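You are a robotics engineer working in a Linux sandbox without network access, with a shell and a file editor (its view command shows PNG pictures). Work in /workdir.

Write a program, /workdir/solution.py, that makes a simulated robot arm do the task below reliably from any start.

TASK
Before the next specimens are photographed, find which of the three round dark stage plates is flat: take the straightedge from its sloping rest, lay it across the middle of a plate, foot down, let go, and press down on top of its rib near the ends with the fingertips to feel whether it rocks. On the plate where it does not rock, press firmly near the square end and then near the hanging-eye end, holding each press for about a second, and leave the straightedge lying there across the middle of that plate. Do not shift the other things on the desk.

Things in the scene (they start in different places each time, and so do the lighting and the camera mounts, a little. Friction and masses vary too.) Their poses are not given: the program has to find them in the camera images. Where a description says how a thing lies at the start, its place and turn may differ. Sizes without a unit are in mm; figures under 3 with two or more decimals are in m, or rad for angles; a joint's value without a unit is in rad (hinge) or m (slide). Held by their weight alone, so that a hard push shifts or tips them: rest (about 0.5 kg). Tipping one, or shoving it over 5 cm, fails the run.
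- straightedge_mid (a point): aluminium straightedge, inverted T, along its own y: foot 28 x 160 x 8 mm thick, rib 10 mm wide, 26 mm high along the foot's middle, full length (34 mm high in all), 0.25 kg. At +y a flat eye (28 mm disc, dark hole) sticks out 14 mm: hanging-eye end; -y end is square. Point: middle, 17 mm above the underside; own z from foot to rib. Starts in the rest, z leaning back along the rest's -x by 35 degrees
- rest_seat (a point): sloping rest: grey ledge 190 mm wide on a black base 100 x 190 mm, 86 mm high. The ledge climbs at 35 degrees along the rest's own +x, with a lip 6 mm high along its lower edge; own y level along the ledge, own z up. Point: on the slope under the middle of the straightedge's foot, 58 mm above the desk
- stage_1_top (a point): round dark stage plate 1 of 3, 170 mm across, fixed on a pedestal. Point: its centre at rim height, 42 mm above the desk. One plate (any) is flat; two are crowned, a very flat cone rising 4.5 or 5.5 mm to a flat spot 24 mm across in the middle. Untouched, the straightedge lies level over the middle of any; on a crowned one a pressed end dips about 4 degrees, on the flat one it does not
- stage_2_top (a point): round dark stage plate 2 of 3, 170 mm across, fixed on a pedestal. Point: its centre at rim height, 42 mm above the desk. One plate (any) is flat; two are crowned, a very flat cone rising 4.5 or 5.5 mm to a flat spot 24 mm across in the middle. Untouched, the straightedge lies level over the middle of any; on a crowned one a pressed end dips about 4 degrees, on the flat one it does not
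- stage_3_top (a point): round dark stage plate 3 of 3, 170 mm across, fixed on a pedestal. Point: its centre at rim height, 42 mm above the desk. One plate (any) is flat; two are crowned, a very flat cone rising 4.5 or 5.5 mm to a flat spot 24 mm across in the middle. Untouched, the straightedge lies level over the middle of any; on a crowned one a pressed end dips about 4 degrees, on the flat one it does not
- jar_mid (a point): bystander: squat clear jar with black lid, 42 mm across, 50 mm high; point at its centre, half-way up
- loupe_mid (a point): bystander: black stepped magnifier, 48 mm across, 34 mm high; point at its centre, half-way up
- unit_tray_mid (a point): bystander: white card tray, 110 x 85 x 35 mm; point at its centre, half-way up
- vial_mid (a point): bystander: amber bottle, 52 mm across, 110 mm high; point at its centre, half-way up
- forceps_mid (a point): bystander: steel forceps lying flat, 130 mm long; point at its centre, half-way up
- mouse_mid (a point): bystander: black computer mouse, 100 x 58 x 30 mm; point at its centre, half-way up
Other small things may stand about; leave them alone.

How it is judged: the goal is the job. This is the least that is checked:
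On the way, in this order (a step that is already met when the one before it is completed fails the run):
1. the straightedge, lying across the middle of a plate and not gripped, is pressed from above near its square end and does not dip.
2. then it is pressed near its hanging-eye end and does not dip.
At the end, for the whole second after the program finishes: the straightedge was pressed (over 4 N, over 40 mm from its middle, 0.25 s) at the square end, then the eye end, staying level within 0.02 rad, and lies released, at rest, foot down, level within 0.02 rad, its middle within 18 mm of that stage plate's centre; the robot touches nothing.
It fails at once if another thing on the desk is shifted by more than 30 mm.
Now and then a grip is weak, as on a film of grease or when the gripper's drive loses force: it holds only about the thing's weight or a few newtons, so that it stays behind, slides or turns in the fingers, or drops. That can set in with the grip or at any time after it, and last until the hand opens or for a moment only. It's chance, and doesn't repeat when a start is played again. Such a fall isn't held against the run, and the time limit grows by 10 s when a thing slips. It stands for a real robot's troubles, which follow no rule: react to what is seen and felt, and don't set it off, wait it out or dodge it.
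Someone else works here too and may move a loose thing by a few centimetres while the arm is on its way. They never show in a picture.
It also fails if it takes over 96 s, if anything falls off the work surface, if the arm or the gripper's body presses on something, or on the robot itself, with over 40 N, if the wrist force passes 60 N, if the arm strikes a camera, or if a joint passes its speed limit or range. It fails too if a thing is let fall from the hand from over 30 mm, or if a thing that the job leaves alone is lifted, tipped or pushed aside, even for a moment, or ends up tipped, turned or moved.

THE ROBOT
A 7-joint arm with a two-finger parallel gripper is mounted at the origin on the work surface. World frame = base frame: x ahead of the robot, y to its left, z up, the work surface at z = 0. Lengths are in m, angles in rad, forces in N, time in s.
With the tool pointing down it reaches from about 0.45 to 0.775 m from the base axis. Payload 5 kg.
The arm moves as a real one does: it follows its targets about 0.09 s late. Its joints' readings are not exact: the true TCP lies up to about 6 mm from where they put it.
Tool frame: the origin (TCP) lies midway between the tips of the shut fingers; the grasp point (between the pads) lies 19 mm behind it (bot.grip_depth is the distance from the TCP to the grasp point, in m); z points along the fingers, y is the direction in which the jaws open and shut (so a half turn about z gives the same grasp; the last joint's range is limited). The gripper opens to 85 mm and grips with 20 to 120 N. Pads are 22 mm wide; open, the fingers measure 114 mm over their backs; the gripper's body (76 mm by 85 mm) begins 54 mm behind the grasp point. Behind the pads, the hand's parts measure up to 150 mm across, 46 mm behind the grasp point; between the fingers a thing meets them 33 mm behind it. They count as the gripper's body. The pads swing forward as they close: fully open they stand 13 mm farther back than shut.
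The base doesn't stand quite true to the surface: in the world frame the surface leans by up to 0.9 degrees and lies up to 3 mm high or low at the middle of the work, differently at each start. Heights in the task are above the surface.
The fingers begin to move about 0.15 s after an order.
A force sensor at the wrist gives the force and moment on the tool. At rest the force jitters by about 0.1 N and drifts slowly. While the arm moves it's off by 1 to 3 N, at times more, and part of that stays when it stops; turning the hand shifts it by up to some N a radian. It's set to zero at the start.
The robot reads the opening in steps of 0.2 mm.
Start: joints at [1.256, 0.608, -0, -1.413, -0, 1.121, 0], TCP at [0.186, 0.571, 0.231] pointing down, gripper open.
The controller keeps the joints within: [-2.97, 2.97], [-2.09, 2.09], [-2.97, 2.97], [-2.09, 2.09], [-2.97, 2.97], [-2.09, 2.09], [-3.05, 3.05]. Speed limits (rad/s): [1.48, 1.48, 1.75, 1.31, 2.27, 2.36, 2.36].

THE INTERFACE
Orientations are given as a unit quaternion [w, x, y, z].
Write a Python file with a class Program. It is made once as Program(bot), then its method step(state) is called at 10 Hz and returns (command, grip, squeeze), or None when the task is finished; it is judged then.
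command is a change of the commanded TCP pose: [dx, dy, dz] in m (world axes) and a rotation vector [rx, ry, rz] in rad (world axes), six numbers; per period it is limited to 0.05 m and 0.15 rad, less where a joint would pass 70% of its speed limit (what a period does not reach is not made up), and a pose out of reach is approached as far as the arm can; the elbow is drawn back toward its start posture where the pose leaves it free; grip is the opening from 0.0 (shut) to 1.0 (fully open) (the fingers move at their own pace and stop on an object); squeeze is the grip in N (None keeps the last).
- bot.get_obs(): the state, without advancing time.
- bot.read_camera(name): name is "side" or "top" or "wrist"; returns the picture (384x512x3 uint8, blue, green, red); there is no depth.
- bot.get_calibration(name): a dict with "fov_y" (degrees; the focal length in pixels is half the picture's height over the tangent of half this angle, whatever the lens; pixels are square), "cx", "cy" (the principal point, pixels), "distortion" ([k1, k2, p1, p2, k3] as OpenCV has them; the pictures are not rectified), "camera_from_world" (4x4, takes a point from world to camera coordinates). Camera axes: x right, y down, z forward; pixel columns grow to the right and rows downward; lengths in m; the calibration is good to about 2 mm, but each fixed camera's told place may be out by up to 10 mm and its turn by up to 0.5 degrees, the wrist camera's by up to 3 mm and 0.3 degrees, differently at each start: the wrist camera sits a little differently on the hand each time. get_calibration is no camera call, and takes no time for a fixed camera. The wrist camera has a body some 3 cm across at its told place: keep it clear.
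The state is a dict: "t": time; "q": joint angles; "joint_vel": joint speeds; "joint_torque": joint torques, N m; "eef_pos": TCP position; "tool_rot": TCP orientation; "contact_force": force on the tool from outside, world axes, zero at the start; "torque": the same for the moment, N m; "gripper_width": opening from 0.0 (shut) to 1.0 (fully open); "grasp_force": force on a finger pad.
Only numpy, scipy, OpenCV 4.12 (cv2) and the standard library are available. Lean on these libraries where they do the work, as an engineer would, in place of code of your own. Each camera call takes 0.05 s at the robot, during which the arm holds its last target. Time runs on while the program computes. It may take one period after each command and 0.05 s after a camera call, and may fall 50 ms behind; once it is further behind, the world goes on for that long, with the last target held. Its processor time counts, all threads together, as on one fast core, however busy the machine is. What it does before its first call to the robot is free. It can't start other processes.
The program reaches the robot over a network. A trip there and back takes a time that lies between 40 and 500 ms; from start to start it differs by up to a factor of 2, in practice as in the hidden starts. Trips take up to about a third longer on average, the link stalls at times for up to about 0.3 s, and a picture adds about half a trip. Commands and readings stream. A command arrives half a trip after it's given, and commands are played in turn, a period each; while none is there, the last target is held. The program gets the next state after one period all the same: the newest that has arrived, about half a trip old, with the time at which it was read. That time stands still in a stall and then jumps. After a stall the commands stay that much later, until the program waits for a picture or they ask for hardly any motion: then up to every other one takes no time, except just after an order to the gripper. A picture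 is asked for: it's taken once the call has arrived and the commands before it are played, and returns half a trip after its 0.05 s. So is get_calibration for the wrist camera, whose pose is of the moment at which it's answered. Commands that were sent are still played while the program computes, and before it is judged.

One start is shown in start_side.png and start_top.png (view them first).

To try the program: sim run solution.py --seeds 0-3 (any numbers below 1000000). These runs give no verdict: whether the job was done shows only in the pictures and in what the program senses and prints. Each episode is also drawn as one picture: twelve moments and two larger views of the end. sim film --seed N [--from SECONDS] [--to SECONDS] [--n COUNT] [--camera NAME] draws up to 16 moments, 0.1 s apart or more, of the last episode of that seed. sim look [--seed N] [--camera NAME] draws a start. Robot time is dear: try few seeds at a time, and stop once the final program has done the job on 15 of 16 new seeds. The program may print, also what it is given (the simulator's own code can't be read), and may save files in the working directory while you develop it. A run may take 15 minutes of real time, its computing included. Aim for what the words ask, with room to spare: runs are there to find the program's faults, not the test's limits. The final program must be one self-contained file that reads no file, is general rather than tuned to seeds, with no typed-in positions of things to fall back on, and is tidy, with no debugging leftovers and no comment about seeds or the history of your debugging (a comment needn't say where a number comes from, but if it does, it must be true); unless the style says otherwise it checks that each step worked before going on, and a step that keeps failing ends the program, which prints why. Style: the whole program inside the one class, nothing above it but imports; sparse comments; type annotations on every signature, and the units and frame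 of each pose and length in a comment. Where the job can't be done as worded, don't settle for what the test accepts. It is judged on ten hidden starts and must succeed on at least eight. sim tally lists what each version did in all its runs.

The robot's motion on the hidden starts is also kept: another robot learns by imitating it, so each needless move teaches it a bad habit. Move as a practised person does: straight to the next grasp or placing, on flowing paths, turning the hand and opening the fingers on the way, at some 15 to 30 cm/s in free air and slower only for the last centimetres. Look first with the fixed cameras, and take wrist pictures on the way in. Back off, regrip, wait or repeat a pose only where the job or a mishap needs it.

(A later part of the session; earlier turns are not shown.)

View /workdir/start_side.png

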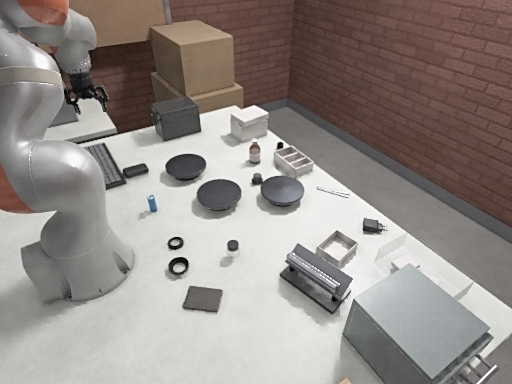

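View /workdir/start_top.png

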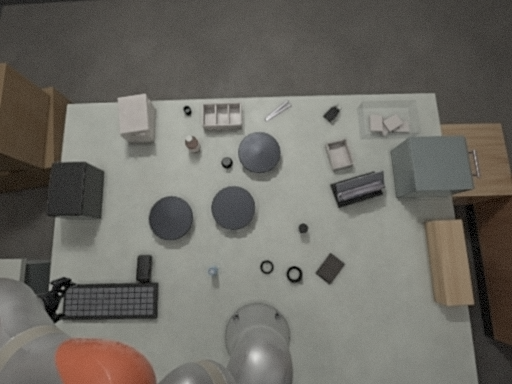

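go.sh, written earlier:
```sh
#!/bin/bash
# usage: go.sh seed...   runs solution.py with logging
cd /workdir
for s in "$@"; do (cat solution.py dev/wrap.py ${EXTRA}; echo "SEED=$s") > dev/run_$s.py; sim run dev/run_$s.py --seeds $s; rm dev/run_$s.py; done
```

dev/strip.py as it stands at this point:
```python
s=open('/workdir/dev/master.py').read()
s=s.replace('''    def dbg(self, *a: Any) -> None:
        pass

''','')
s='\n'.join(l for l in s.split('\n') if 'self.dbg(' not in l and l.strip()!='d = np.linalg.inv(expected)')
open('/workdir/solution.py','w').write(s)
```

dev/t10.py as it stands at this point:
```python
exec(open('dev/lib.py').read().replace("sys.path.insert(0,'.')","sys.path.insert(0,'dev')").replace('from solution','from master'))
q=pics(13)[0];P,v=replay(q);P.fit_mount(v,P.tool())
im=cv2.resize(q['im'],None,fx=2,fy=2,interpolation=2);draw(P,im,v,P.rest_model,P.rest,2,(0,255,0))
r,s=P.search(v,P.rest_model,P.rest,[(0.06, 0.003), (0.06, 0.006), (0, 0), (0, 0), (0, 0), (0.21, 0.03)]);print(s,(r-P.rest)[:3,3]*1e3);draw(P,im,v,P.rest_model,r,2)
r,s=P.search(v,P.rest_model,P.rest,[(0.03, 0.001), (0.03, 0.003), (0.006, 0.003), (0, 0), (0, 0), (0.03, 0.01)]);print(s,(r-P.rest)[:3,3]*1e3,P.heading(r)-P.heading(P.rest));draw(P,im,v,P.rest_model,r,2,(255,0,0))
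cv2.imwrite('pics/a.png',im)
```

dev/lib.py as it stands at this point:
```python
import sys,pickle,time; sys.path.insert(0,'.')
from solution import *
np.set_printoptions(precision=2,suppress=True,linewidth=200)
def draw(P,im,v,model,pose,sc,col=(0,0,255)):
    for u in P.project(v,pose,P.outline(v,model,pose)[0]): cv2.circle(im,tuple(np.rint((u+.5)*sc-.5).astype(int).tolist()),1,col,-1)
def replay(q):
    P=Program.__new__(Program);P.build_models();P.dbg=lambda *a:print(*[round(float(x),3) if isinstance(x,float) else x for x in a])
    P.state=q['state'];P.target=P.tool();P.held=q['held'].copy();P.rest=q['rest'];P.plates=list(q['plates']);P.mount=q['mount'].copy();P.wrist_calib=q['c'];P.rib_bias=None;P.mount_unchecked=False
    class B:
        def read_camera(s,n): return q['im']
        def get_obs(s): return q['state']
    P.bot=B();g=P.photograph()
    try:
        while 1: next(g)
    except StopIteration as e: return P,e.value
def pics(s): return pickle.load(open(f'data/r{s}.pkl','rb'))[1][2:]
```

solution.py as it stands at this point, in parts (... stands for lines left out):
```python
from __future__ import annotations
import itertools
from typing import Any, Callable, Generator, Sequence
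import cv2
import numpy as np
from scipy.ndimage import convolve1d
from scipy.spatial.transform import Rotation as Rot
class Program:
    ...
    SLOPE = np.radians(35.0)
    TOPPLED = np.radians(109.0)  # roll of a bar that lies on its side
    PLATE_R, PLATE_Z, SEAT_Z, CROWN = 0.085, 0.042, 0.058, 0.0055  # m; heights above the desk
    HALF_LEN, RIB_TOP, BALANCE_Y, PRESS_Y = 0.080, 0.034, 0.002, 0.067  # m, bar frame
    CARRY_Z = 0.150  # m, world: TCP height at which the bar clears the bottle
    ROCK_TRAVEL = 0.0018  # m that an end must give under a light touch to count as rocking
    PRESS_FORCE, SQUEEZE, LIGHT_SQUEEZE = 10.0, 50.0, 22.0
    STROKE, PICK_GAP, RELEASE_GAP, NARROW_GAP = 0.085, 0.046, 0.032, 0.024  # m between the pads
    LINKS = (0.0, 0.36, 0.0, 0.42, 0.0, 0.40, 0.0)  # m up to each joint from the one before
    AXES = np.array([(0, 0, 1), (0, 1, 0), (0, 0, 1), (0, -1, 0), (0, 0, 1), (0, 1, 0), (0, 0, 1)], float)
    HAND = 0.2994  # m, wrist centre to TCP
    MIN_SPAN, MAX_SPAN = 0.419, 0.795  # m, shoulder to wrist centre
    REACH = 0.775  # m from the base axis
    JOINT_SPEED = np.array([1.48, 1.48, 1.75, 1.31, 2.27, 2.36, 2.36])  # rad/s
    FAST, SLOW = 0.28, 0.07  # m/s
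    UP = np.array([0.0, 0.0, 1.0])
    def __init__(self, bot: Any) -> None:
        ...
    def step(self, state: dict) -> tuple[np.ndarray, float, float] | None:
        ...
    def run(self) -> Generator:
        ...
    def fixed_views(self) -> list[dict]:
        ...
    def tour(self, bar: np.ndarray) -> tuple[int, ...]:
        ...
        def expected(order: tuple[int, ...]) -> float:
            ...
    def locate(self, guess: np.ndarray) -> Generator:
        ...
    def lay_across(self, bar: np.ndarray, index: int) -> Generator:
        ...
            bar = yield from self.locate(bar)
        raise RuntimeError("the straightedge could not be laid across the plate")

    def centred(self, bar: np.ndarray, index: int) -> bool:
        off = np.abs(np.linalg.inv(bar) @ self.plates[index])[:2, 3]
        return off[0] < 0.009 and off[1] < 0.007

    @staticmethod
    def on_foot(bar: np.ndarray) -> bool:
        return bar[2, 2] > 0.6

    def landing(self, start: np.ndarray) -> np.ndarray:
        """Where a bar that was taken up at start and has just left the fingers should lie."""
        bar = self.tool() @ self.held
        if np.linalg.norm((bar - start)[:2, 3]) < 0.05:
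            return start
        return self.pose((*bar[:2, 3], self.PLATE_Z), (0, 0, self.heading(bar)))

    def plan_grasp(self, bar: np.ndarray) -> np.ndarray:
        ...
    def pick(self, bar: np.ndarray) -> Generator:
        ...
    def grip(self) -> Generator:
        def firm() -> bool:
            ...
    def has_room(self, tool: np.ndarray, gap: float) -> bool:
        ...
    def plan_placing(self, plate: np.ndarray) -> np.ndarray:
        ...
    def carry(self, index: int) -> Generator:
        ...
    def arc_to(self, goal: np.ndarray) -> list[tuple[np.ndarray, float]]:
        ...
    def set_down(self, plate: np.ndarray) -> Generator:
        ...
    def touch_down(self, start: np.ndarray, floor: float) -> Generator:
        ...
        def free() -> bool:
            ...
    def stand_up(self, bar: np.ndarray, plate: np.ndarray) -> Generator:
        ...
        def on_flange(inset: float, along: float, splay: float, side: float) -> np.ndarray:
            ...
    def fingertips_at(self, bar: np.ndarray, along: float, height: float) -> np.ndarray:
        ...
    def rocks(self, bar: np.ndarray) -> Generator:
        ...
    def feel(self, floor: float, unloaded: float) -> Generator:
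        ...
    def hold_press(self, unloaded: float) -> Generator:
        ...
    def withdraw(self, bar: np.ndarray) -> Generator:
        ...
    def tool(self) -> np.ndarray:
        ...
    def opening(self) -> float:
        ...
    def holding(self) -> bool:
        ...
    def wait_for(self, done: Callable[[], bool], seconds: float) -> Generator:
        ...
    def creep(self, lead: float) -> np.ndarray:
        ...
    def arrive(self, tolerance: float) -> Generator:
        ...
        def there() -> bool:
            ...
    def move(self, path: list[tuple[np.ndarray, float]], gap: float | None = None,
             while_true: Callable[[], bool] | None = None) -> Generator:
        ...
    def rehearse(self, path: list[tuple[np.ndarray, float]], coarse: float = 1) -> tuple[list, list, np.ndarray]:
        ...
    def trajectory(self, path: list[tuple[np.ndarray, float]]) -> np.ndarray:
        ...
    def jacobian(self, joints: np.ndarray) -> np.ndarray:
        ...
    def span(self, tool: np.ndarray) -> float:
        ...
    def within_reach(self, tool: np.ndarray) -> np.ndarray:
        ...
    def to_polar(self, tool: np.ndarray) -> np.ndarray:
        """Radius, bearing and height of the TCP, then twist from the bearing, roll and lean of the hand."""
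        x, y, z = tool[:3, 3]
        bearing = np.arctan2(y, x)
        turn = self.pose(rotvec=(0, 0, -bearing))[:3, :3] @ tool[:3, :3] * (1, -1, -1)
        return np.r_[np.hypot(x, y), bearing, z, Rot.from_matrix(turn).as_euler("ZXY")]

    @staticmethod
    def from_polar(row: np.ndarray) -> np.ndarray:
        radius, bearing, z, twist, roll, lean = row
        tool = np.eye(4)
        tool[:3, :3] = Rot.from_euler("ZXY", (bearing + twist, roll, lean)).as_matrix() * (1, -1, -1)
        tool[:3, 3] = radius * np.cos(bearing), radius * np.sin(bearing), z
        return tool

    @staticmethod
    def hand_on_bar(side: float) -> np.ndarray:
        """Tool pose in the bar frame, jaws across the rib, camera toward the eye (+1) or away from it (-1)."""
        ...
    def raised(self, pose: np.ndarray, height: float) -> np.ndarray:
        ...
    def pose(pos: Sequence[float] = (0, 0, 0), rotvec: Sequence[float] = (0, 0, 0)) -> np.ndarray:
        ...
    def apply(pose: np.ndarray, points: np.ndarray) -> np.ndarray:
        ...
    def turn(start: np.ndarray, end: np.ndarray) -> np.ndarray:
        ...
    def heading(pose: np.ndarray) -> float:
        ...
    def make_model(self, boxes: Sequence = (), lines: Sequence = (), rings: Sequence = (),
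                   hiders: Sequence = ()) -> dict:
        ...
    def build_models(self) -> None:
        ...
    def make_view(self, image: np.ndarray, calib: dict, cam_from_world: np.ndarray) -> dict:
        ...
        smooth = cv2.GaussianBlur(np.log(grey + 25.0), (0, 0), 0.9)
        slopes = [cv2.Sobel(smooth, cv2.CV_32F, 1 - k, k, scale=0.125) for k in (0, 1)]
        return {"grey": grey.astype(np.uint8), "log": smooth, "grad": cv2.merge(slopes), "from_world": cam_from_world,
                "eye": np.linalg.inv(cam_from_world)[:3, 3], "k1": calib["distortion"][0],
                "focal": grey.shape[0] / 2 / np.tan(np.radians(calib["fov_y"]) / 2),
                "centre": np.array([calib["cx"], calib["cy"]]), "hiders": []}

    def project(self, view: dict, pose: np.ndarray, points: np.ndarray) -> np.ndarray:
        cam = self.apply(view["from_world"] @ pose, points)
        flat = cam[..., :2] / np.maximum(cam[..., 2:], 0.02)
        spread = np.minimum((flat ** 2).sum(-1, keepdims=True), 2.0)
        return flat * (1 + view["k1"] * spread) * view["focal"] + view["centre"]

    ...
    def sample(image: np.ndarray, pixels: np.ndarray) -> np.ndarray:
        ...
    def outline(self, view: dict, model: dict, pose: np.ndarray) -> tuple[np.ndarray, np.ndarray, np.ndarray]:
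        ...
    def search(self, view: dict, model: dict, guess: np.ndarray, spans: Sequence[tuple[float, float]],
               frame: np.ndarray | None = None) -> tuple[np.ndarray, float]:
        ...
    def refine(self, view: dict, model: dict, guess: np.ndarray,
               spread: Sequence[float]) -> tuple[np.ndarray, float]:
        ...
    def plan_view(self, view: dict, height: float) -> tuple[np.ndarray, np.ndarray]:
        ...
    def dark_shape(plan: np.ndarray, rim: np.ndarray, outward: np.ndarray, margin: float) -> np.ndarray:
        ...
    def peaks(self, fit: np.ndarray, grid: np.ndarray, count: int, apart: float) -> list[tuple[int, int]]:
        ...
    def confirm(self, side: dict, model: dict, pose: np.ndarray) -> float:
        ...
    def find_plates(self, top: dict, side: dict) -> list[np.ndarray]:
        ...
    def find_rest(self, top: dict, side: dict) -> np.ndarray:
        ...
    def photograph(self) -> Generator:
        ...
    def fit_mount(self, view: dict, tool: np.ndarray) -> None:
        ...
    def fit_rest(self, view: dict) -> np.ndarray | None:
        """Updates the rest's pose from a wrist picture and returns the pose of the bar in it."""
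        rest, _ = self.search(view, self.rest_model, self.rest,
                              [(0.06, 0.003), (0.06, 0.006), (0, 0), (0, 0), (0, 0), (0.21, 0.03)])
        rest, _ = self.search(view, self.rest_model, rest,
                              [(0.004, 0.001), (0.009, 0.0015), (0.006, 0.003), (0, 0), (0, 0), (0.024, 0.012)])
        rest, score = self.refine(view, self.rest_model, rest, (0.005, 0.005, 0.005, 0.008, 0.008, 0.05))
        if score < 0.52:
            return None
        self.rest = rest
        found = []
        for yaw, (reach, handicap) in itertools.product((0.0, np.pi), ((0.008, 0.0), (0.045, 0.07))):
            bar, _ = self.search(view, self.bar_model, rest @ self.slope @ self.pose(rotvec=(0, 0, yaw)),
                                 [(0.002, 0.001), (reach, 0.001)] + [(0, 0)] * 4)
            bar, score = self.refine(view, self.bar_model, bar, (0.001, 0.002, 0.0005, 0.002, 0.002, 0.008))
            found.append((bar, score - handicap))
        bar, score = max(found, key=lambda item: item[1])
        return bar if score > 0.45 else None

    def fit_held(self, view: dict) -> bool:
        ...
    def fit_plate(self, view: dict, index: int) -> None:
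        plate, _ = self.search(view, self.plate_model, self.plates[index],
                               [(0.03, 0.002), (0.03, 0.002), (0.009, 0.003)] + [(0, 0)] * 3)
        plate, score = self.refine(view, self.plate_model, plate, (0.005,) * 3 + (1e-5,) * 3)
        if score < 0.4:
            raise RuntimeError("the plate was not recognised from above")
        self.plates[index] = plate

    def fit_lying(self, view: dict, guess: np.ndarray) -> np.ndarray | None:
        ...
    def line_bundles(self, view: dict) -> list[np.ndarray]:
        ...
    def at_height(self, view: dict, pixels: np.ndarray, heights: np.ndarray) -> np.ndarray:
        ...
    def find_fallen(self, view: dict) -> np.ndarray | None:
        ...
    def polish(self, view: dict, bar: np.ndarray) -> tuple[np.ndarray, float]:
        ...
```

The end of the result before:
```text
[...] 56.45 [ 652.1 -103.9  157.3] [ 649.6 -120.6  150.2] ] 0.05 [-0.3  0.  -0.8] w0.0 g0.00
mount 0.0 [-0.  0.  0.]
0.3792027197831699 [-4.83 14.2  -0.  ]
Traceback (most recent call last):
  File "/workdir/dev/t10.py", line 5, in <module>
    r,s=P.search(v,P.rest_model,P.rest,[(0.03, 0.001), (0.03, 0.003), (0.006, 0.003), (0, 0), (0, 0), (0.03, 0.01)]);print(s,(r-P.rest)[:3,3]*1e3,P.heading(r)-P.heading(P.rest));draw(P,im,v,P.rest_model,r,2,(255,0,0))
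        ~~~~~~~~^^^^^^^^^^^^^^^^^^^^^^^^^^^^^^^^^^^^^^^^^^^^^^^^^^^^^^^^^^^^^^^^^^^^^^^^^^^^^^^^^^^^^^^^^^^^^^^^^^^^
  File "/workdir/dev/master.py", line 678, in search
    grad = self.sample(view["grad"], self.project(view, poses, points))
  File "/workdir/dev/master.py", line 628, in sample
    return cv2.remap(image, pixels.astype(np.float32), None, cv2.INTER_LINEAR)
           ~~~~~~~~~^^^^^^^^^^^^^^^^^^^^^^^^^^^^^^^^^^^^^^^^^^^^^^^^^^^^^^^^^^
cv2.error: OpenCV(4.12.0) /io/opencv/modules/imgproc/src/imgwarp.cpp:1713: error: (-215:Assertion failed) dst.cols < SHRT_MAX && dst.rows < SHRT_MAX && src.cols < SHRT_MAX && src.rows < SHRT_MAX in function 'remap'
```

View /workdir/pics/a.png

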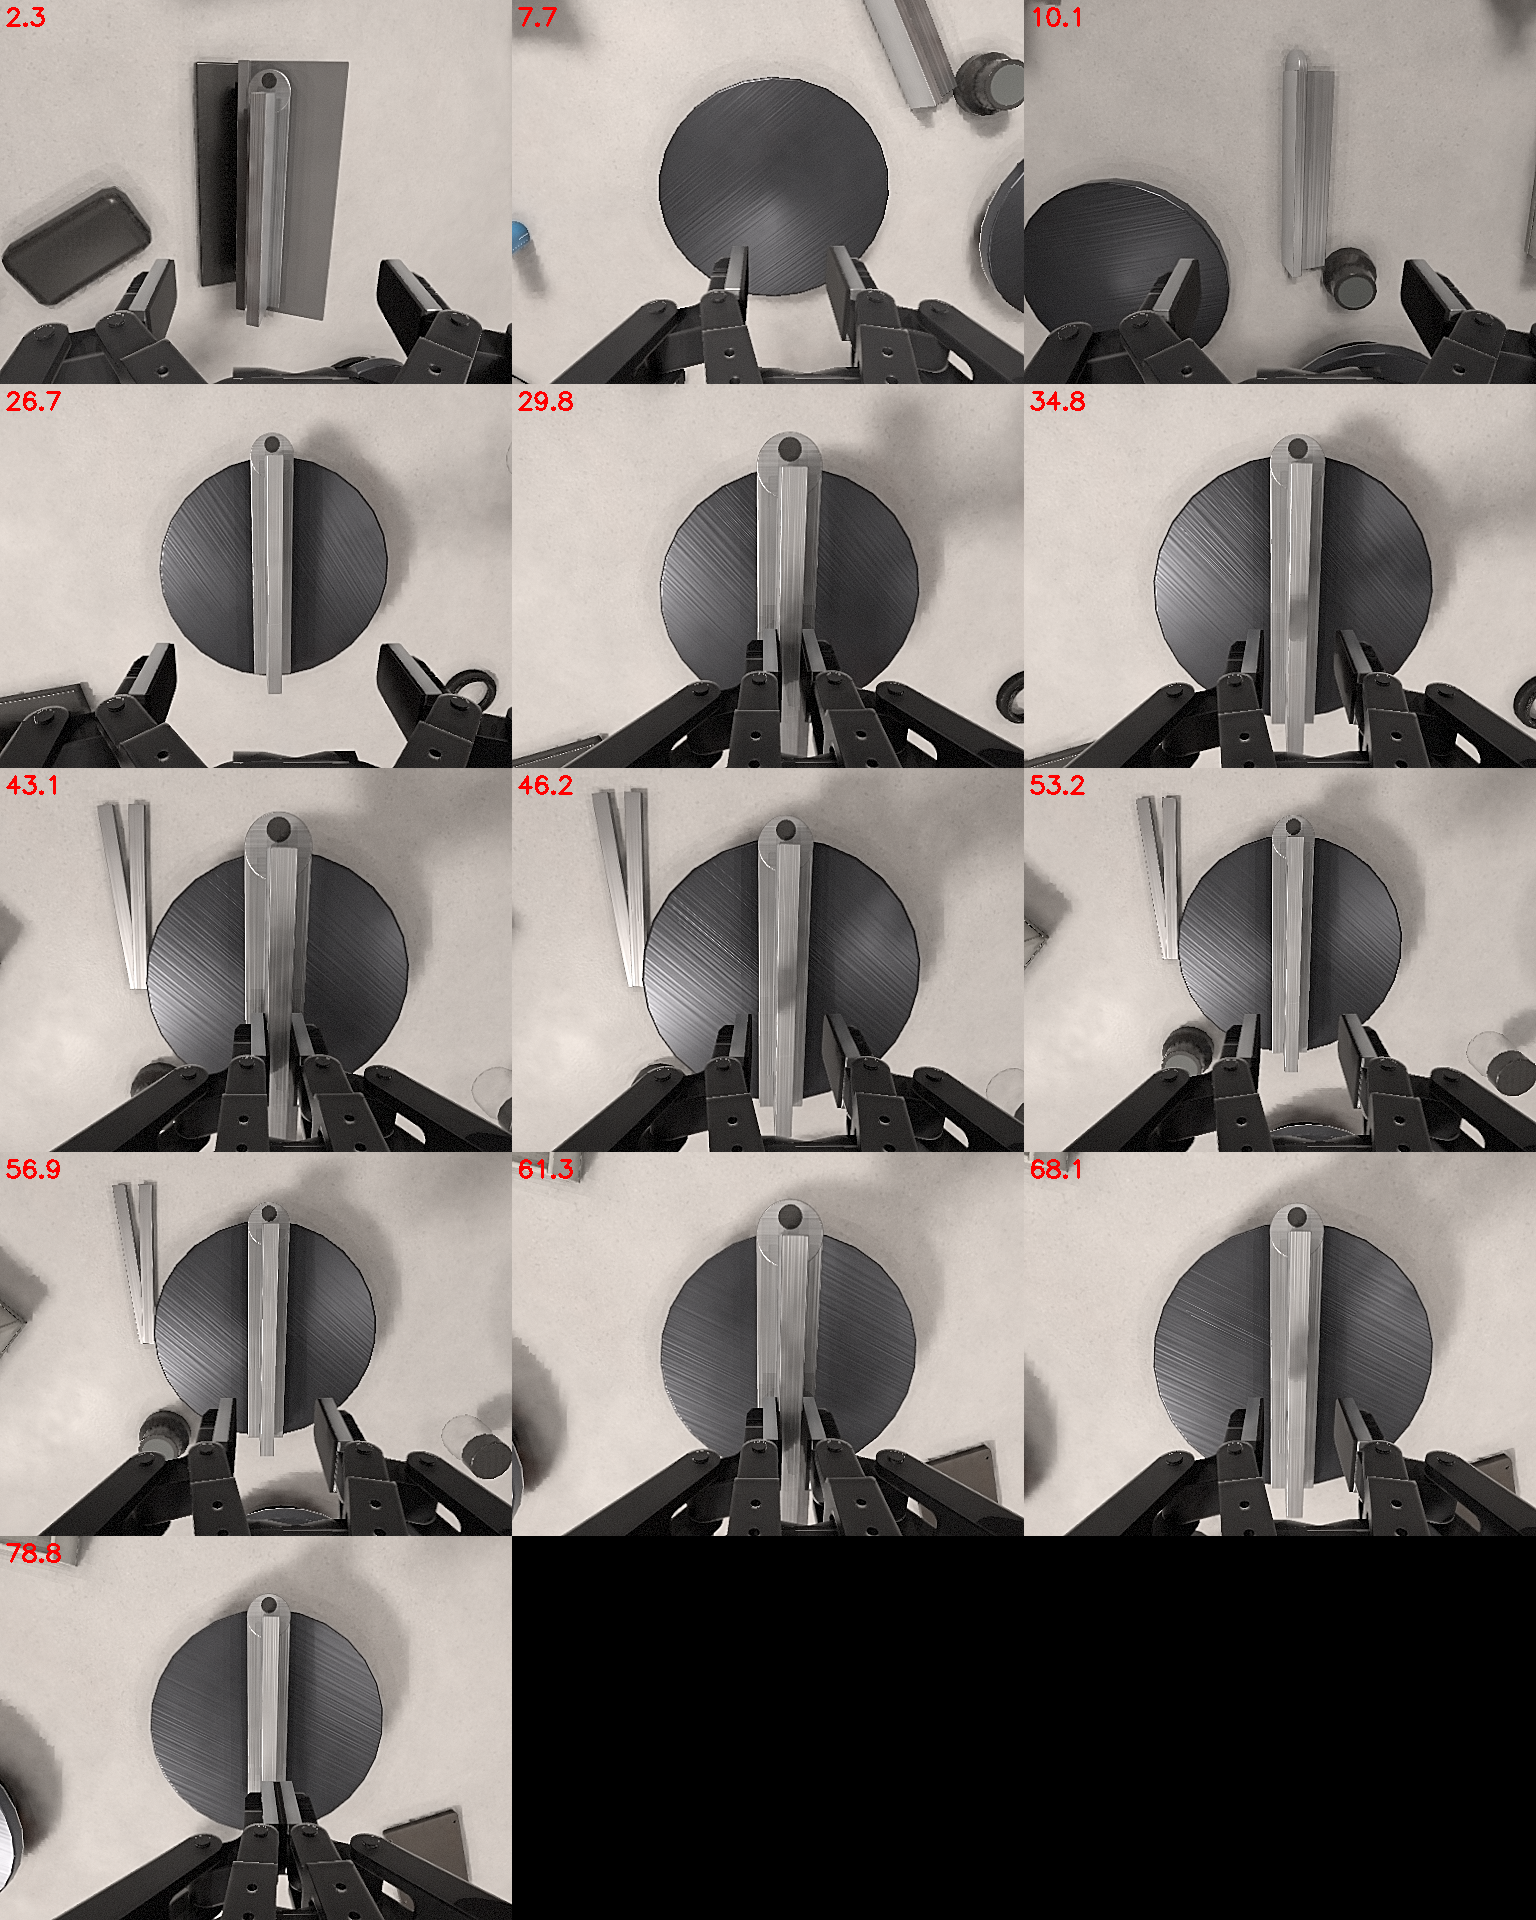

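```bash
cd /workdir; python3 - <<'E'
s=open('dev/master.py').read()
def rep(a,b,n=1):
    global s
    assert s.count(a)==n,a
    s=s.replace(a,b)
rep('''    def project(self''','''    @staticmethod
    def softened(view: dict) -> dict:
        """The view with wider edges, so that a coarse search does not step over them."""
        return {**view, "grad": cv2.GaussianBlur(view["grad"], (0, 0), 2.5)}

    def project(self''')
rep('''        rest, _ = self.search(view, self.rest_model, self.rest,
                              [(0.06, 0.003), (0.06, 0.006), (0, 0), (0, 0), (0, 0), (0.21, 0.03)])
        rest, _ = self.search(view, self.rest_model, rest,
                              [(0.004, 0.001), (0.009, 0.0015), (0.006, 0.003), (0, 0), (0, 0), (0.024, 0.012)])
''','''        soft = self.softened(view)
        rest, _ = self.search(soft, self.rest_model, self.rest,
                              [(0.06, 0.004), (0.06, 0.006), (0, 0), (0, 0), (0, 0), (0.24, 0.04)])
        rest, _ = self.search(soft, self.rest_model, rest,
                              [(0.009, 0.003), (0.028, 0.004), (0.008, 0.004), (0, 0), (0, 0), (0.04, 0.02)])
        rest, _ = self.search(view, self.rest_model, rest,
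                              [(0.003, 0.001), (0.0045, 0.0015), (0.004, 0.002), (0, 0), (0, 0), (0.024, 0.012)])
''')
rep('''        plate, _ = self.search(view, self.plate_model, self.plates[index],
                               [(0.03, 0.002), (0.03, 0.002), (0.009, 0.003)] + [(0, 0)] * 3)
''','''        plate, _ = self.search(self.softened(view), self.plate_model, self.plates[index],
                               [(0.03, 0.002), (0.03, 0.002), (0.009, 0.003)] + [(0, 0)] * 3)
''')
open('dev/master.py','w').write(s)
E
cat > dev/t11.py <<'E'
exec(open('dev/lib.py').read().replace("sys.path.insert(0,'.')","sys.path.insert(0,'dev')").replace('from solution','from master'))
import glob
cv2.setNumThreads(1)
rng=np.random.default_rng(0);bad=0;n=0;np_=0;bp=0;ts=[]
for f in sorted(glob.glob('data/r*.pkl'))[int(sys.argv[1])::4]:
    Q=pickle.load(open(f,'rb'))[1][2:];q=Q[0];P,v=replay(q);P.dbg=lambda *a:0;v['from_world']=q['T'].copy();h=v['hiders'];v['hiders']=[];P.fit_mount(v,P.tool());v['hiders']=h
    b0=P.fit_rest(v);r0=P.rest.copy();o=[]
    if b0 is None: print(f,'NONE');continue
    for k in range(12):
        P.rest=r0@P.pose((*rng.uniform(-.045,.045,2),rng.uniform(-.008,.008)),(0,0,rng.uniform(-.2,.2)));t=time.process_time();b=P.fit_rest(v);ts.append(time.process_time()-t);n+=1
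        e=99 if b is None else np.linalg.norm((b-b0)[:3,3])*1e3+50*(b[:3,1]@b0[:3,1]<0);o.append(e);bad+=e>2
    e2=[]
    for q in Q[1:]:
        if q['c']['fov_y']>59: continue
        P,v=replay(q);P.dbg=lambda *a:0
        if not P.holding(): continue
        P.fit_held(v);i=int(np.argmin([np.linalg.norm((p-P.tool())[:2,3]) for p in P.plates]));P.fit_plate(v,i);p0=P.plates[i].copy()
        for k in range(6):
            P.plates[i]=p0@P.pose((*rng.uniform(-.025,.025,2),rng.uniform(-.009,.009)));P.fit_plate(v,i);e2.append(np.linalg.norm((P.plates[i]-p0)[:3,3])*1e3)
    print(f,np.sort(o)[-4:].round(1),round(max(e2+[0]),1))
print(bad,n,np.mean(ts))
E
for i in 0 1 2 3; do OMP_NUM_THREADS=1 python3 dev/t11.py $i > /tmp/$i.txt & done; wait; cat /tmp/[0-3].txt
```

```text
data/r0.pkl [0.1 0.1 0.1 0.1] 0.1
data/r102.pkl [0.1 0.1 0.1 0.1] 0.1
data/r106.pkl [0.5 0.5 0.5 0.5] 0.1
data/r13.pkl [ 0.2  0.3  0.4 99. ] 0
data/r2.pkl [0.4 0.4 0.4 0.5] 0.1
data/r3.pkl [0.3 0.3 0.3 0.3] 0
data/r6.pkl [0.1 0.1 0.1 0.1] 0
1 84 0.3768789871547619
data/r1.pkl [0.4 0.4 0.5 0.5] 0.1
data/r103.pkl [0.4 0.4 0.4 0.4] 0.0
data/r107.pkl [0.2 0.2 0.2 0.2] 0.0
data/r14.pkl [0.3 0.3 0.3 0.3] 0
data/r20.pkl [0.3 0.3 4.3 4.3] 0.1
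data/r35.pkl [0.1 0.1 0.1 0.2] 0.0
data/r7.pkl [0.3 0.3 0.3 0.3] 0
2 84 0.3231537752261905
data/r10.pkl [0.4 0.4 0.5 0.5] 0.1
data/r104.pkl [0.3 0.3 0.3 0.3] 0.0
data/r108.pkl [0.4 0.4 0.4 0.4] 0.1
data/r15.pkl [0.2 0.2 0.2 0.2] 0.1
data/r25.pkl [0.2 0.2 0.2 0.2] 0.0
data/r4.pkl [0.4 0.4 0.4 0.4] 0
data/r8.pkl [0.1 0.1 0.1 0.2] 0.0
0 84 0.383710299904762
data/r100.pkl [0.2 0.2 0.2 0.2] 0.1
data/r105.pkl [0.1 0.1 0.1 0.1] 0.1
data/r12.pkl [0.3 0.3 0.3 0.3] 0
data/r16.pkl [0.5 0.6 0.6 0.6] 0.1
Traceback (most recent call last):
  File "/workdir/dev/t11.py", line 19, in <module>
    P.plates[i]=p0@P.pose((*rng.uniform(-.025,.025,2),rng.uniform(-.009,.009)));P.fit_plate(v,i);e2.append(np.linalg.norm((P.plates[i]-p0)[:3,3])*1e3)
                                                                                ~~~~~~~~~~~^^^^^
  File "/workdir/dev/master.py", line 871, in fit_plate
    raise RuntimeError("the plate was not recognised from above")
RuntimeError: the plate was not recognised from above
```

```bash
cd /workdir; python3 - <<'E'
s=open('dev/master.py').read()
def cut(a,b,new):
    global s
    i=s.index(a);j=s.index(b,i) if b else len(s);s=s[:i]+new+s[j:]
cut("        soft = self.softened(view)",'        self.dbg("fit_rest"','''        soft, fits = self.softened(view), []
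        for reach, swing in ((0.02, 0.04), (0.06, 0.24)):  # the wide search is for a rest that has been moved
            rest, _ = self.search(soft, self.rest_model, self.rest,
                                  [(reach, 0.004), (reach, 0.006), (0, 0), (0, 0), (0, 0), (swing, 0.04)])
            rest, _ = self.search(soft, self.rest_model, rest,
                                  [(0.009, 0.003), (0.028, 0.004), (0.008, 0.004), (0, 0), (0, 0), (0.04, 0.02)])
            rest, _ = self.search(view, self.rest_model, rest,
                                  [(0.003, 0.001), (0.0045, 0.0015), (0.004, 0.002), (0, 0), (0, 0), (0.024, 0.012)])
            fits.append(self.refine(view, self.rest_model, rest, (0.005, 0.005, 0.005, 0.008, 0.008, 0.05)))
            if fits[-1][1] > 0.66:
                break
        rest, score = max(fits, key=lambda item: item[1])
''')
cut("        plate, _ = self.search(self.softened(view)","        plate, score = self.refine(view, self.plate_model","""        plate, _ = self.search(self.softened(view), self.plate_model, self.plates[index],
                               [(0.03, 0.002), (0.03, 0.002), (0.009, 0.003)] + [(0, 0)] * 3)
        plate, _ = self.search(view, self.plate_model, plate, [(0.004, 0.001)] * 2 + [(0.008, 0.002)] + [(0, 0)] * 3)
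""")
open('dev/master.py','w').write(s)
t=open('dev/t11.py').read().replace("P.fit_plate(v,i);e2.append","g=(P.plates[i]-p0)[:3,3]\n            try: P.fit_plate(v,i)\n            except RuntimeError: print('plate fail',f,g*1e3)\n            e2.append")
open('dev/t11.py','w').write(t)
E
for i in 0 1 2 3; do OMP_NUM_THREADS=1 python3 dev/t11.py $i > /tmp/$i.txt & done; wait; cat /tmp/[0-3].txt
```

```text
data/r0.pkl [0.1 0.1 0.1 0.1] 0.0
data/r102.pkl [0.1 0.1 0.1 0.1] 0.0
data/r106.pkl [0.5 0.5 0.5 0.5] 0.0
data/r13.pkl [0.4 0.4 0.5 0.7] 0
data/r2.pkl [0.4 0.4 0.5 1.2] 0.1
data/r3.pkl [0.3 0.5 0.5 0.9] 0
data/r6.pkl [0.1 0.1 0.1 0.1] 0
0 84 0.32813699836904775
data/r1.pkl [0.4 0.5 0.5 0.8] 0.0
data/r103.pkl [0.4 0.4 0.4 0.4] 0.1
data/r107.pkl [0.2 0.2 0.2 0.2] 0.0
data/r14.pkl [0.3 0.3 0.3 0.5] 0
data/r20.pkl [0.3 0.3 0.3 4.3] 0.1
data/r35.pkl [0.2 0.2 0.2 0.2] 0.0
data/r7.pkl [0.3 0.3 0.3 0.3] 0
1 84 0.3229371007142856
data/r10.pkl [0.4 0.5 0.5 3.5] 0.1
data/r104.pkl [0.3 0.3 0.3 0.3] 0.1
data/r108.pkl [0.4 0.4 0.4 0.4] 0.0
data/r15.pkl [0.2 0.2 0.5 0.8] 0.1
data/r25.pkl [0.2 0.2 0.3 0.4] 0.0
data/r4.pkl [0.4 0.4 0.4 0.4] 0
data/r8.pkl [0.1 0.1 0.1 0.4] 0.0
1 84 0.32670562408333337
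data/r100.pkl [0.2 0.2 0.2 0.2] 0.0
data/r105.pkl [0.1 0.1 0.1 0.1] 0.0
data/r12.pkl [0.3 0.3 0.3 0.4] 0
data/r16.pkl [0.5 0.6 0.6 0.9] 0.1
plate fail data/r29.pkl [ -7.47 -16.45  -1.95]
data/r29.pkl [0.3 0.3 0.3 0.3] 18.2
data/r5.pkl [0.5 0.5 0.5 0.5] 0.1
data/r9.pkl [0.3 0.3 0.3 0.6] 0
0 84 0.31447295840476186
```

```bash
cd /workdir; python3 - <<'E'
s=open('dev/master.py').read()
def cut(a,b,new):
    global s
    i=s.index(a);j=s.index(b,i) if b else len(s);s=s[:i]+new+s[j:]
cut("        plate, _ = self.search(self.softened(view)",'        self.dbg("plate"',"""        soft, fits = self.softened(view), []
        for x, y in ((0, 0), (0.015, 0), (-0.015, 0), (0, 0.015), (0, -0.015)):
            plate, _ = self.search(soft, self.plate_model, self.plates[index] @ self.pose((x, y, 0)),
                                   [(0.03, 0.002), (0.03, 0.002), (0.009, 0.003)] + [(0, 0)] * 3)
            plate, _ = self.search(view, self.plate_model, plate,
                                   [(0.004, 0.001), (0.004, 0.001), (0.008, 0.002)] + [(0, 0)] * 3)
            fits.append(self.refine(view, self.plate_model, plate, (0.005,) * 3 + (1e-5,) * 3))
            if fits[-1][1] > 0.7:
                break
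        plate, score = max(fits, key=lambda item: item[1])
""")
open('dev/master.py','w').write(s)
E
OMP_NUM_THREADS=1 python3 dev/t11.py 3; python3 dev/strip.py; awk 'length>120{print FILENAME":"NR}' solution.py; grep -n dbg solution.py; unset EXTRA; dev/go.sh 13 | grep -v '  bar' | uniq
```

```text
data/r100.pkl [0.2 0.2 0.2 0.2] 0.0
data/r105.pkl [0.1 0.1 0.1 0.1] 0.0
data/r12.pkl [0.3 0.3 0.3 0.4] 0
data/r16.pkl [0.5 0.6 0.6 0.9] 0.1
data/r29.pkl [0.3 0.3 0.3 0.3] 0.3
data/r5.pkl [0.5 0.5 0.5 0.5] 0.1
data/r9.pkl [0.3 0.3 0.3 0.6] 0
0 84 0.29552123883333326
seed 13: ran (49.79 s, 1.63 s of it while the program computed)
  peaks (forces smoothed over 0.04 s; joint_speed as a share of its limit): {'wrist_N': 21.97, 'joint_speed': 0.55}
  printed:
      0.0 plates [0.85 0.83 0.6  0.42 0.34 0.3  0.24]
      0.0 rest [0.68 0.34 0.36 0.51 0.29 0.45 0.4 ] [ 0.44 -0.2   0.06] -0.316
      4.7 mount 0.823 [ 0.84  2.14 -1.22]
      4.7 fit_rest 0.76 [-12.26  -8.66   3.78] -0.007
      9.6 held 0.607 [ 0.34 -1.1   2.22] 0.592 [ 0.35 -2.09  0.93] -0.012
      9.6 plate 0.826 [-10.16  -8.14   3.71]
     11.9 touch 5.705
     13.7 lying 0.711 [-0.25 -3.02  0.01]
     17.7 feel -0.067 5.205 2.165
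    The plate at [ 0.66 -0.01] rocks.
     22.4 held 0.755 [-0.25  3.32 -1.64] 0.747 [-0.27  3.27 -2.56] -0.004
     22.4 plate 0.902 [-10.69  -9.33   4.11]
     25.1 touch 5.525
     26.4 lying 0.769 [-0.12  3.11 -0.  ]
     29.9 feel -0.067 3.526 2.216
    The plate at [0.41 0.1 ] rocks.
     34.0 held 0.631 [ 0.3   1.24 -1.47] 0.664 [ 0.04  1.3  -1.95] -0.004
     34.0 plate 0.862 [-4.07 17.42  5.37]
     36.8 touch 4.326
     38.0 lying 0.761 [-0.07  0.79 -0.01]
     42.2 feel -0.067 6.144 0.0
     46.0 feel 0.067 1.858 0.126
     48.3 lying 0.767 [-0.5  -0.25 -0.01]
    The plate at [0.41 0.34] is flat; the straightedge lies on it.
seed 13 drawn, picture: /workdir/pics/film_74_13.png
1 run
```

```bash
cd /workdir; for r in 200-203 204-207 208-211 212-215; do sim run solution.py --seeds $r > /tmp/f$r.txt & done; wait; cat /tmp/f2*.txt | grep -v printed
```

```text
seed 200: ran (23.57 s, 0.82 s of it while the program computed)
  peaks (forces smoothed over 0.04 s; joint_speed as a share of its limit): {'wrist_N': 15.0, 'joint_speed': 0.53}
    The plate at [0.55  0.047] is flat; the straightedge lies on it.
seed 201: ran (48.37 s, 1.01 s of it while the program computed)
  peaks (forces smoothed over 0.04 s; joint_speed as a share of its limit): {'wrist_N': 11.43, 'joint_speed': 0.55}
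    The plate at [ 0.65  -0.085] rocks.
    The plate at [0.5   0.139] rocks.
    The plate at [0.506 0.332] is flat; the straightedge lies on it.
seed 202: ran (35.12 s, 0.9 s of it while the program computed)
  peaks (forces smoothed over 0.04 s; joint_speed as a share of its limit): {'wrist_N': 19.06, 'joint_speed': 0.57}
    The plate at [0.422 0.124] rocks.
    The plate at [ 0.637 -0.116] is flat; the straightedge lies on it.
seed 203: ran (51.48 s, 1.05 s of it while the program computed)
  peaks (forces smoothed over 0.04 s; joint_speed as a share of its limit): {'wrist_N': 15.54, 'joint_speed': 0.55}
    The plate at [ 0.497 -0.037] rocks.
    The plate at [ 0.697 -0.076] rocks.
    The plate at [0.469 0.316] is flat; the straightedge lies on it.
seed 200 drawn, picture: /workdir/pics/film_78_200.png
seed 201 drawn, picture: /workdir/pics/film_78_201.png
seed 202 drawn, picture: /workdir/pics/film_78_202.png
seed 203 drawn, picture: /workdir/pics/film_78_203.png
4 run
seed 204: ran (39.13 s, 0.86 s of it while the program computed)
  peaks (forces smoothed over 0.04 s; joint_speed as a share of its limit): {'wrist_N': 28.78, 'joint_speed': 0.57}
    The plate at [ 0.481 -0.137] rocks.
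    The straightedge has shifted in the fingers.
    The plate at [0.454 0.117] is flat; the straightedge lies on it.
seed 205: ran (49.34 s, 1.06 s of it while the program computed)
  peaks (forces smoothed over 0.04 s; joint_speed as a share of its limit): {'wrist_N': 23.31, 'joint_speed': 0.59}
    The plate at [ 0.616 -0.052] rocks.
    The plate at [0.41  0.158] rocks.
    The plate at [0.42  0.401] is flat; the straightedge lies on it.
seed 206: ran (37.7 s, 0.82 s of it while the program computed)
  peaks (forces smoothed over 0.04 s; joint_speed as a share of its limit): {'wrist_N': 21.97, 'joint_speed': 0.63}
    The plate at [ 0.616 -0.084] rocks.
    The plate at [0.439 0.157] is flat; the straightedge lies on it.
seed 207: ran (26.62 s, 0.86 s of it while the program computed)
  peaks (forces smoothed over 0.04 s; joint_speed as a share of its limit): {'wrist_N': 10.9, 'joint_speed': 0.6}
    The plate at [ 0.637 -0.06 ] is flat; the straightedge lies on it.
seed 204 drawn, picture: /workdir/pics/film_89_204.png
seed 205 drawn, picture: /workdir/pics/film_89_205.png
seed 206 drawn, picture: /workdir/pics/film_89_206.png
seed 207 drawn, picture: /workdir/pics/film_89_207.png
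4 run
seed 208: ran (47.45 s, 1.32 s of it while the program computed)
  peaks (forces smoothed over 0.04 s; joint_speed as a share of its limit): {'wrist_N': 20.39, 'joint_speed': 0.55}
    The plate at [0.41  0.123] rocks.
    The plate at [ 0.655 -0.056] rocks.
    The plate at [ 0.477 -0.269] is flat; the straightedge lies on it.
seed 209: ran (45.67 s, 1.21 s of it while the program computed)
  peaks (forces smoothed over 0.04 s; joint_speed as a share of its limit): {'wrist_N': 14.16, 'joint_speed': 0.55}
    The plate at [0.5   0.095] rocks.
    The plate at [ 0.692 -0.054] rocks.
    The plate at [ 0.554 -0.291] is flat; the straightedge lies on it.
seed 210: ran (34.94 s, 1.19 s of it while the program computed)
  peaks (forces smoothed over 0.04 s; joint_speed as a share of its limit): {'wrist_N': 15.83, 'joint_speed': 0.51}
    The plate at [0.455 0.067] rocks.
    The plate at [ 0.571 -0.11 ] is flat; the straightedge lies on it.
seed 211: ran (49.2 s, 1.24 s of it while the program computed)
  peaks (forces smoothed over 0.04 s; joint_speed as a share of its limit): {'wrist_N': 12.39, 'joint_speed': 0.58}
    The straightedge has shifted in the fingers.
    The plate at [ 0.692 -0.154] rocks.
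    The plate at [0.539 0.047] rocks.
    The plate at [0.638 0.284] is flat; the straightedge lies on it.
seed 208 drawn, picture: /workdir/pics/film_90_208.png
seed 209 drawn, picture: /workdir/pics/film_90_209.png
seed 210 drawn, picture: /workdir/pics/film_90_210.png
seed 211 drawn, picture: /workdir/pics/film_90_211.png
4 run
seed 212: ran (36.11 s, 0.82 s of it while the program computed)
  peaks (forces smoothed over 0.04 s; joint_speed as a share of its limit): {'wrist_N': 18.94, 'joint_speed': 0.55}
    The plate at [0.463 0.149] rocks.
    The plate at [ 0.641 -0.176] is flat; the straightedge lies on it.
seed 213: ran (37.05 s, 0.87 s of it while the program computed)
  peaks (forces smoothed over 0.04 s; joint_speed as a share of its limit): {'wrist_N': 17.5, 'joint_speed': 0.57}
    The plate at [ 0.612 -0.249] rocks.
    The plate at [ 0.459 -0.073] is flat; the straightedge lies on it.
seed 214: ran (48.65 s, 1.21 s of it while the program computed)
  peaks (forces smoothed over 0.04 s; joint_speed as a share of its limit): {'wrist_N': 12.23, 'joint_speed': 0.52}
    The plate at [ 0.679 -0.091] rocks.
    The plate at [0.47  0.053] rocks.
    The plate at [0.476 0.307] is flat; the straightedge lies on it.
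seed 215: ran (47.2 s, 1.65 s of it while the program computed)
  peaks (forces smoothed over 0.04 s; joint_speed as a share of its limit): {'wrist_N': 15.57, 'joint_speed': 0.52}
    The plate at [0.501 0.08 ] rocks.
    The plate at [ 0.662 -0.12 ] rocks.
    The plate at [ 0.516 -0.336] is flat; the straightedge lies on it.
seed 212 drawn, picture: /workdir/pics/film_85_212.png
seed 213 drawn, picture: /workdir/pics/film_85_213.png
seed 214 drawn, picture: /workdir/pics/film_85_214.png
seed 215 drawn, picture: /workdir/pics/film_85_215.png
4 run
```

```bash
cd /workdir; python3 - <<'E'
import cv2,glob,numpy as np
I=[cv2.putText(cv2.resize(cv2.imread(glob.glob(f'pics/film_*_{s}.png')[0])[675:,:600],(400,300)),str(s),(5,45),0,.8,(0,0,255),2) for s in range(200,216)]
cv2.imwrite('pics/a.png',np.vstack([np.hstack(I[i:i+4]) for i in range(0,16,4)]))
import pickle
L=pickle.load(open('data/r13.pkl','rb'))[0];on=[(round(l['t'],1),round(l['contact_force'][2],1)) for l in L if l['t']>41 and l['contact_force'][2]>4];print(on)
E
sim tally | tail -4; sim tally | grep -v 'fall 0 mm.*alone 0 mm' | cut -c1-220; sim film --seed 200 --from 13 --to 23.5 --n 12 --camera wrist
```

View /workdir/pics/a.png

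```text
[(42.2, np.float64(5.8)), (42.3, np.float64(13.8)), (42.4, np.float64(16.5)), (42.5, np.float64(9.1)), (42.6, np.float64(8.6)), (42.7, np.float64(8.7)), (42.8, np.float64(8.8)), (42.9, np.float64(9.0)), (43.0, np.float64(9.0)), (43.1, np.float64(9.3)), (43.2, np.float64(9.5)), (43.3, np.float64(7.0)), (46.0, np.float64(6.9)), (46.1, np.float64(12.8)), (46.2, np.float64(15.3)), (46.3, np.float64(8.3)), (46.4, np.float64(7.8)), (46.5, np.float64(8.1)), (46.6, np.float64(8.1)), (46.7, np.float64(8.2)), (46.8, np.float64(8.5)), (46.9, np.float64(8.5)), (47.0, np.float64(8.7)), (47.1, np.float64(5.0))]
version 39, dev/run_5.py: 1 runs, on seeds 5; peak wrist force 15 N, highest fall 38 mm, largest shift of a thing to be left alone 4 mm
version 40, dev/run_2.py: 1 runs, on seeds 2; peak wrist force 25 N, highest fall 56 mm, largest shift of a thing to be left alone 6 mm
version 41, dev/run_13.py: 1 runs, on seeds 13; peak wrist force 22 N, highest fall 0 mm, largest shift of a thing to be left alone 0 mm
version 42, solution.py as it stands: 16 runs, on seeds 200-215; peak wrist force 29 N, highest fall 0 mm, largest shift of a thing to be left alone 1 mm
versions 1-30: 63 runs
version 31, dev/run_103.py: 1 runs, on seeds 103; peak wrist force 28 N, highest fall 0 mm, largest shift of a thing to be left alone 1 mm
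version 32, dev/run_101.py: 1 runs, on seeds 101; peak wrist force 61 N, highest fall 1 mm, largest shift of a thing to be left alone 1 mm
version 33, dev/run_107.py: 1 runs, on seeds 107; peak wrist force 13 N, highest fall 0 mm, largest shift of a thing to be left alone 1 mm
version 34, dev/run_104.py: 1 runs, on seeds 104; peak wrist force 22 N, highest fall 0 mm, largest shift of a thing to be left alone 1 mm
version 36, dev/run_108.py: 1 runs, on seeds 108; peak wrist force 25 N, highest fall 0 mm, largest shift of a thing to be left alone 1 mm
version 37, dev/run_105.py: 1 runs, on seeds 105; peak wrist force 14 N, highest fall 0 mm, largest shift of a thing to be left alone 1 mm
version 39, dev/run_5.py: 1 runs, on seeds 5; peak wrist force 15 N, highest fall 38 mm, largest shift of a thing to be left alone 4 mm
version 40, dev/run_2.py: 1 runs, on seeds 2; peak wrist force 25 N, highest fall 56 mm, largest shift of a thing to be left alone 6 mm
version 42, solution.py as it stands: 16 runs, on seeds 200-215; peak wrist force 29 N, highest fall 0 mm, largest shift of a thing to be left alone 1 mm
picture: /workdir/pics/part_2_200.png
```

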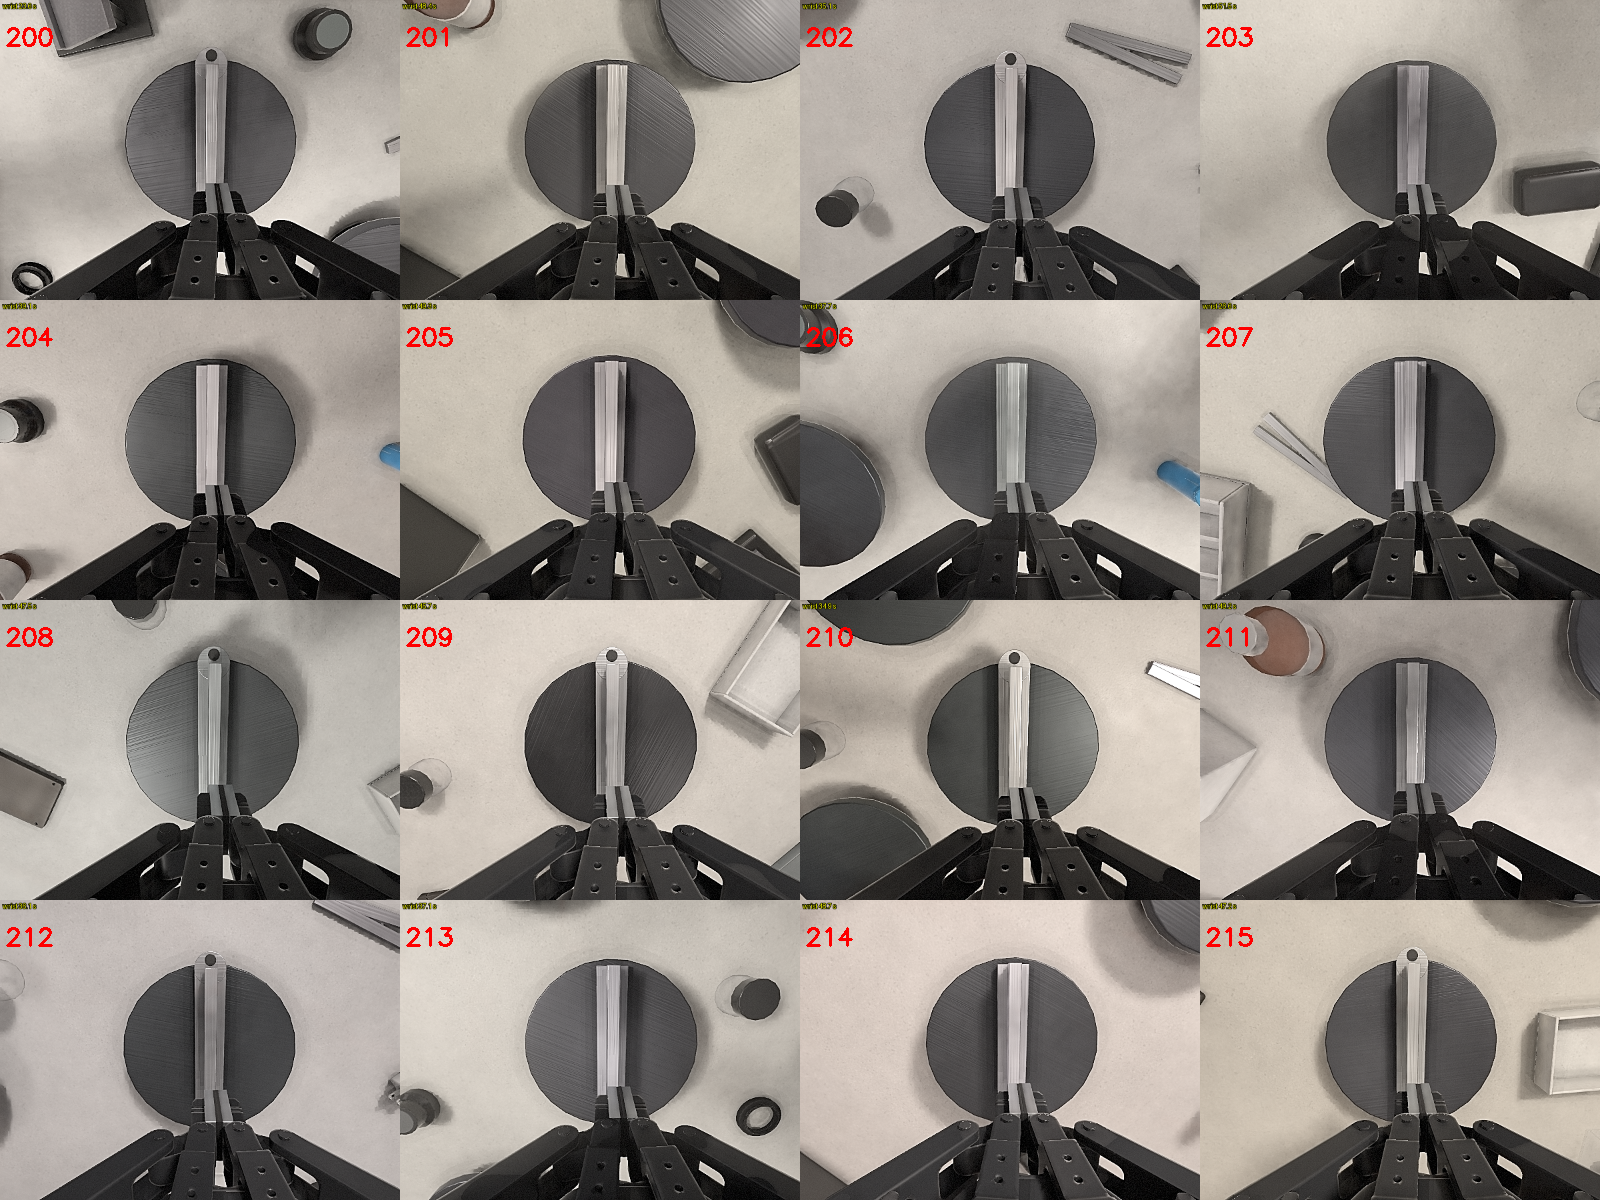

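View /workdir/pics/part_2_200.png

```bash
cd /workdir; cat > dev/idle.py <<'E'
class Program:
    def __init__(s,bot): pass
    def step(s,st): return None if st['t']>12 else ([0]*6,1.0,None)
E
sim run dev/idle.py --seeds 101 | head -1; sim tally | tail -3; sed -n '405,470p' solution.py | head -5; python3 -c "
import ast;t=ast.parse(open('solution.py').read());print([type(n).__name__ for n in t.body])
print([f.name for f in ast.walk(t) if isinstance(f,ast.FunctionDef) and (f.returns is None or any(a.annotation is None and a.arg!='self' for a in f.args.args))])"; grep -n -i -e seed -e 'open(' -e dbg solution.py
```

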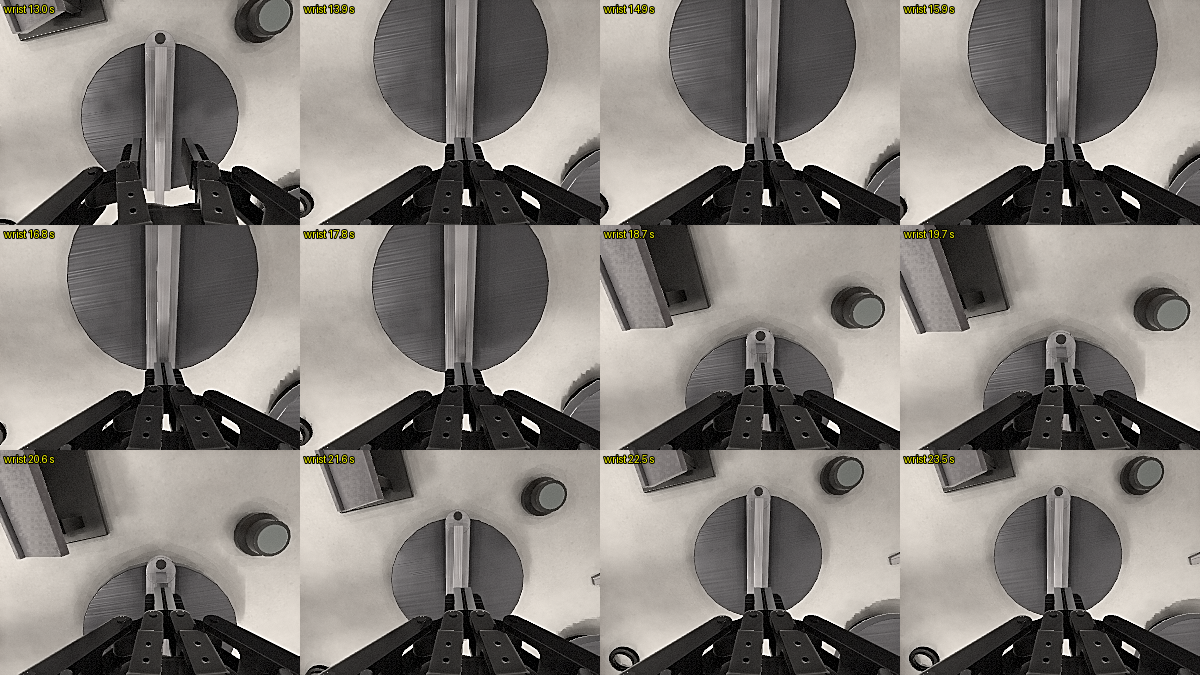

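```text
seed 101: ran (13.44 s)
version 41, dev/run_13.py: 1 runs, on seeds 13; peak wrist force 22 N, highest fall 0 mm, largest shift of a thing to be left alone 0 mm
version 42, solution.py as it stands: 16 runs, on seeds 200-215; peak wrist force 29 N, highest fall 0 mm, largest shift of a thing to be left alone 1 mm
version 43, dev/idle.py: 1 runs, on seeds 101; peak wrist force 0 N, highest fall 0 mm, largest shift of a thing to be left alone 0 mm
            if force < self.PRESS_FORCE * 0.55:
                since = self.state["t"]
            if self.state["t"] - since > 0.75:
                return
            nudge = np.clip((force - self.PRESS_FORCE) * 5e-6, -5e-5, 5e-5) if count > 2 else 0.0
['ImportFrom', 'Import', 'ImportFrom', 'Import', 'Import', 'ImportFrom', 'ImportFrom', 'ClassDef']
[]
```

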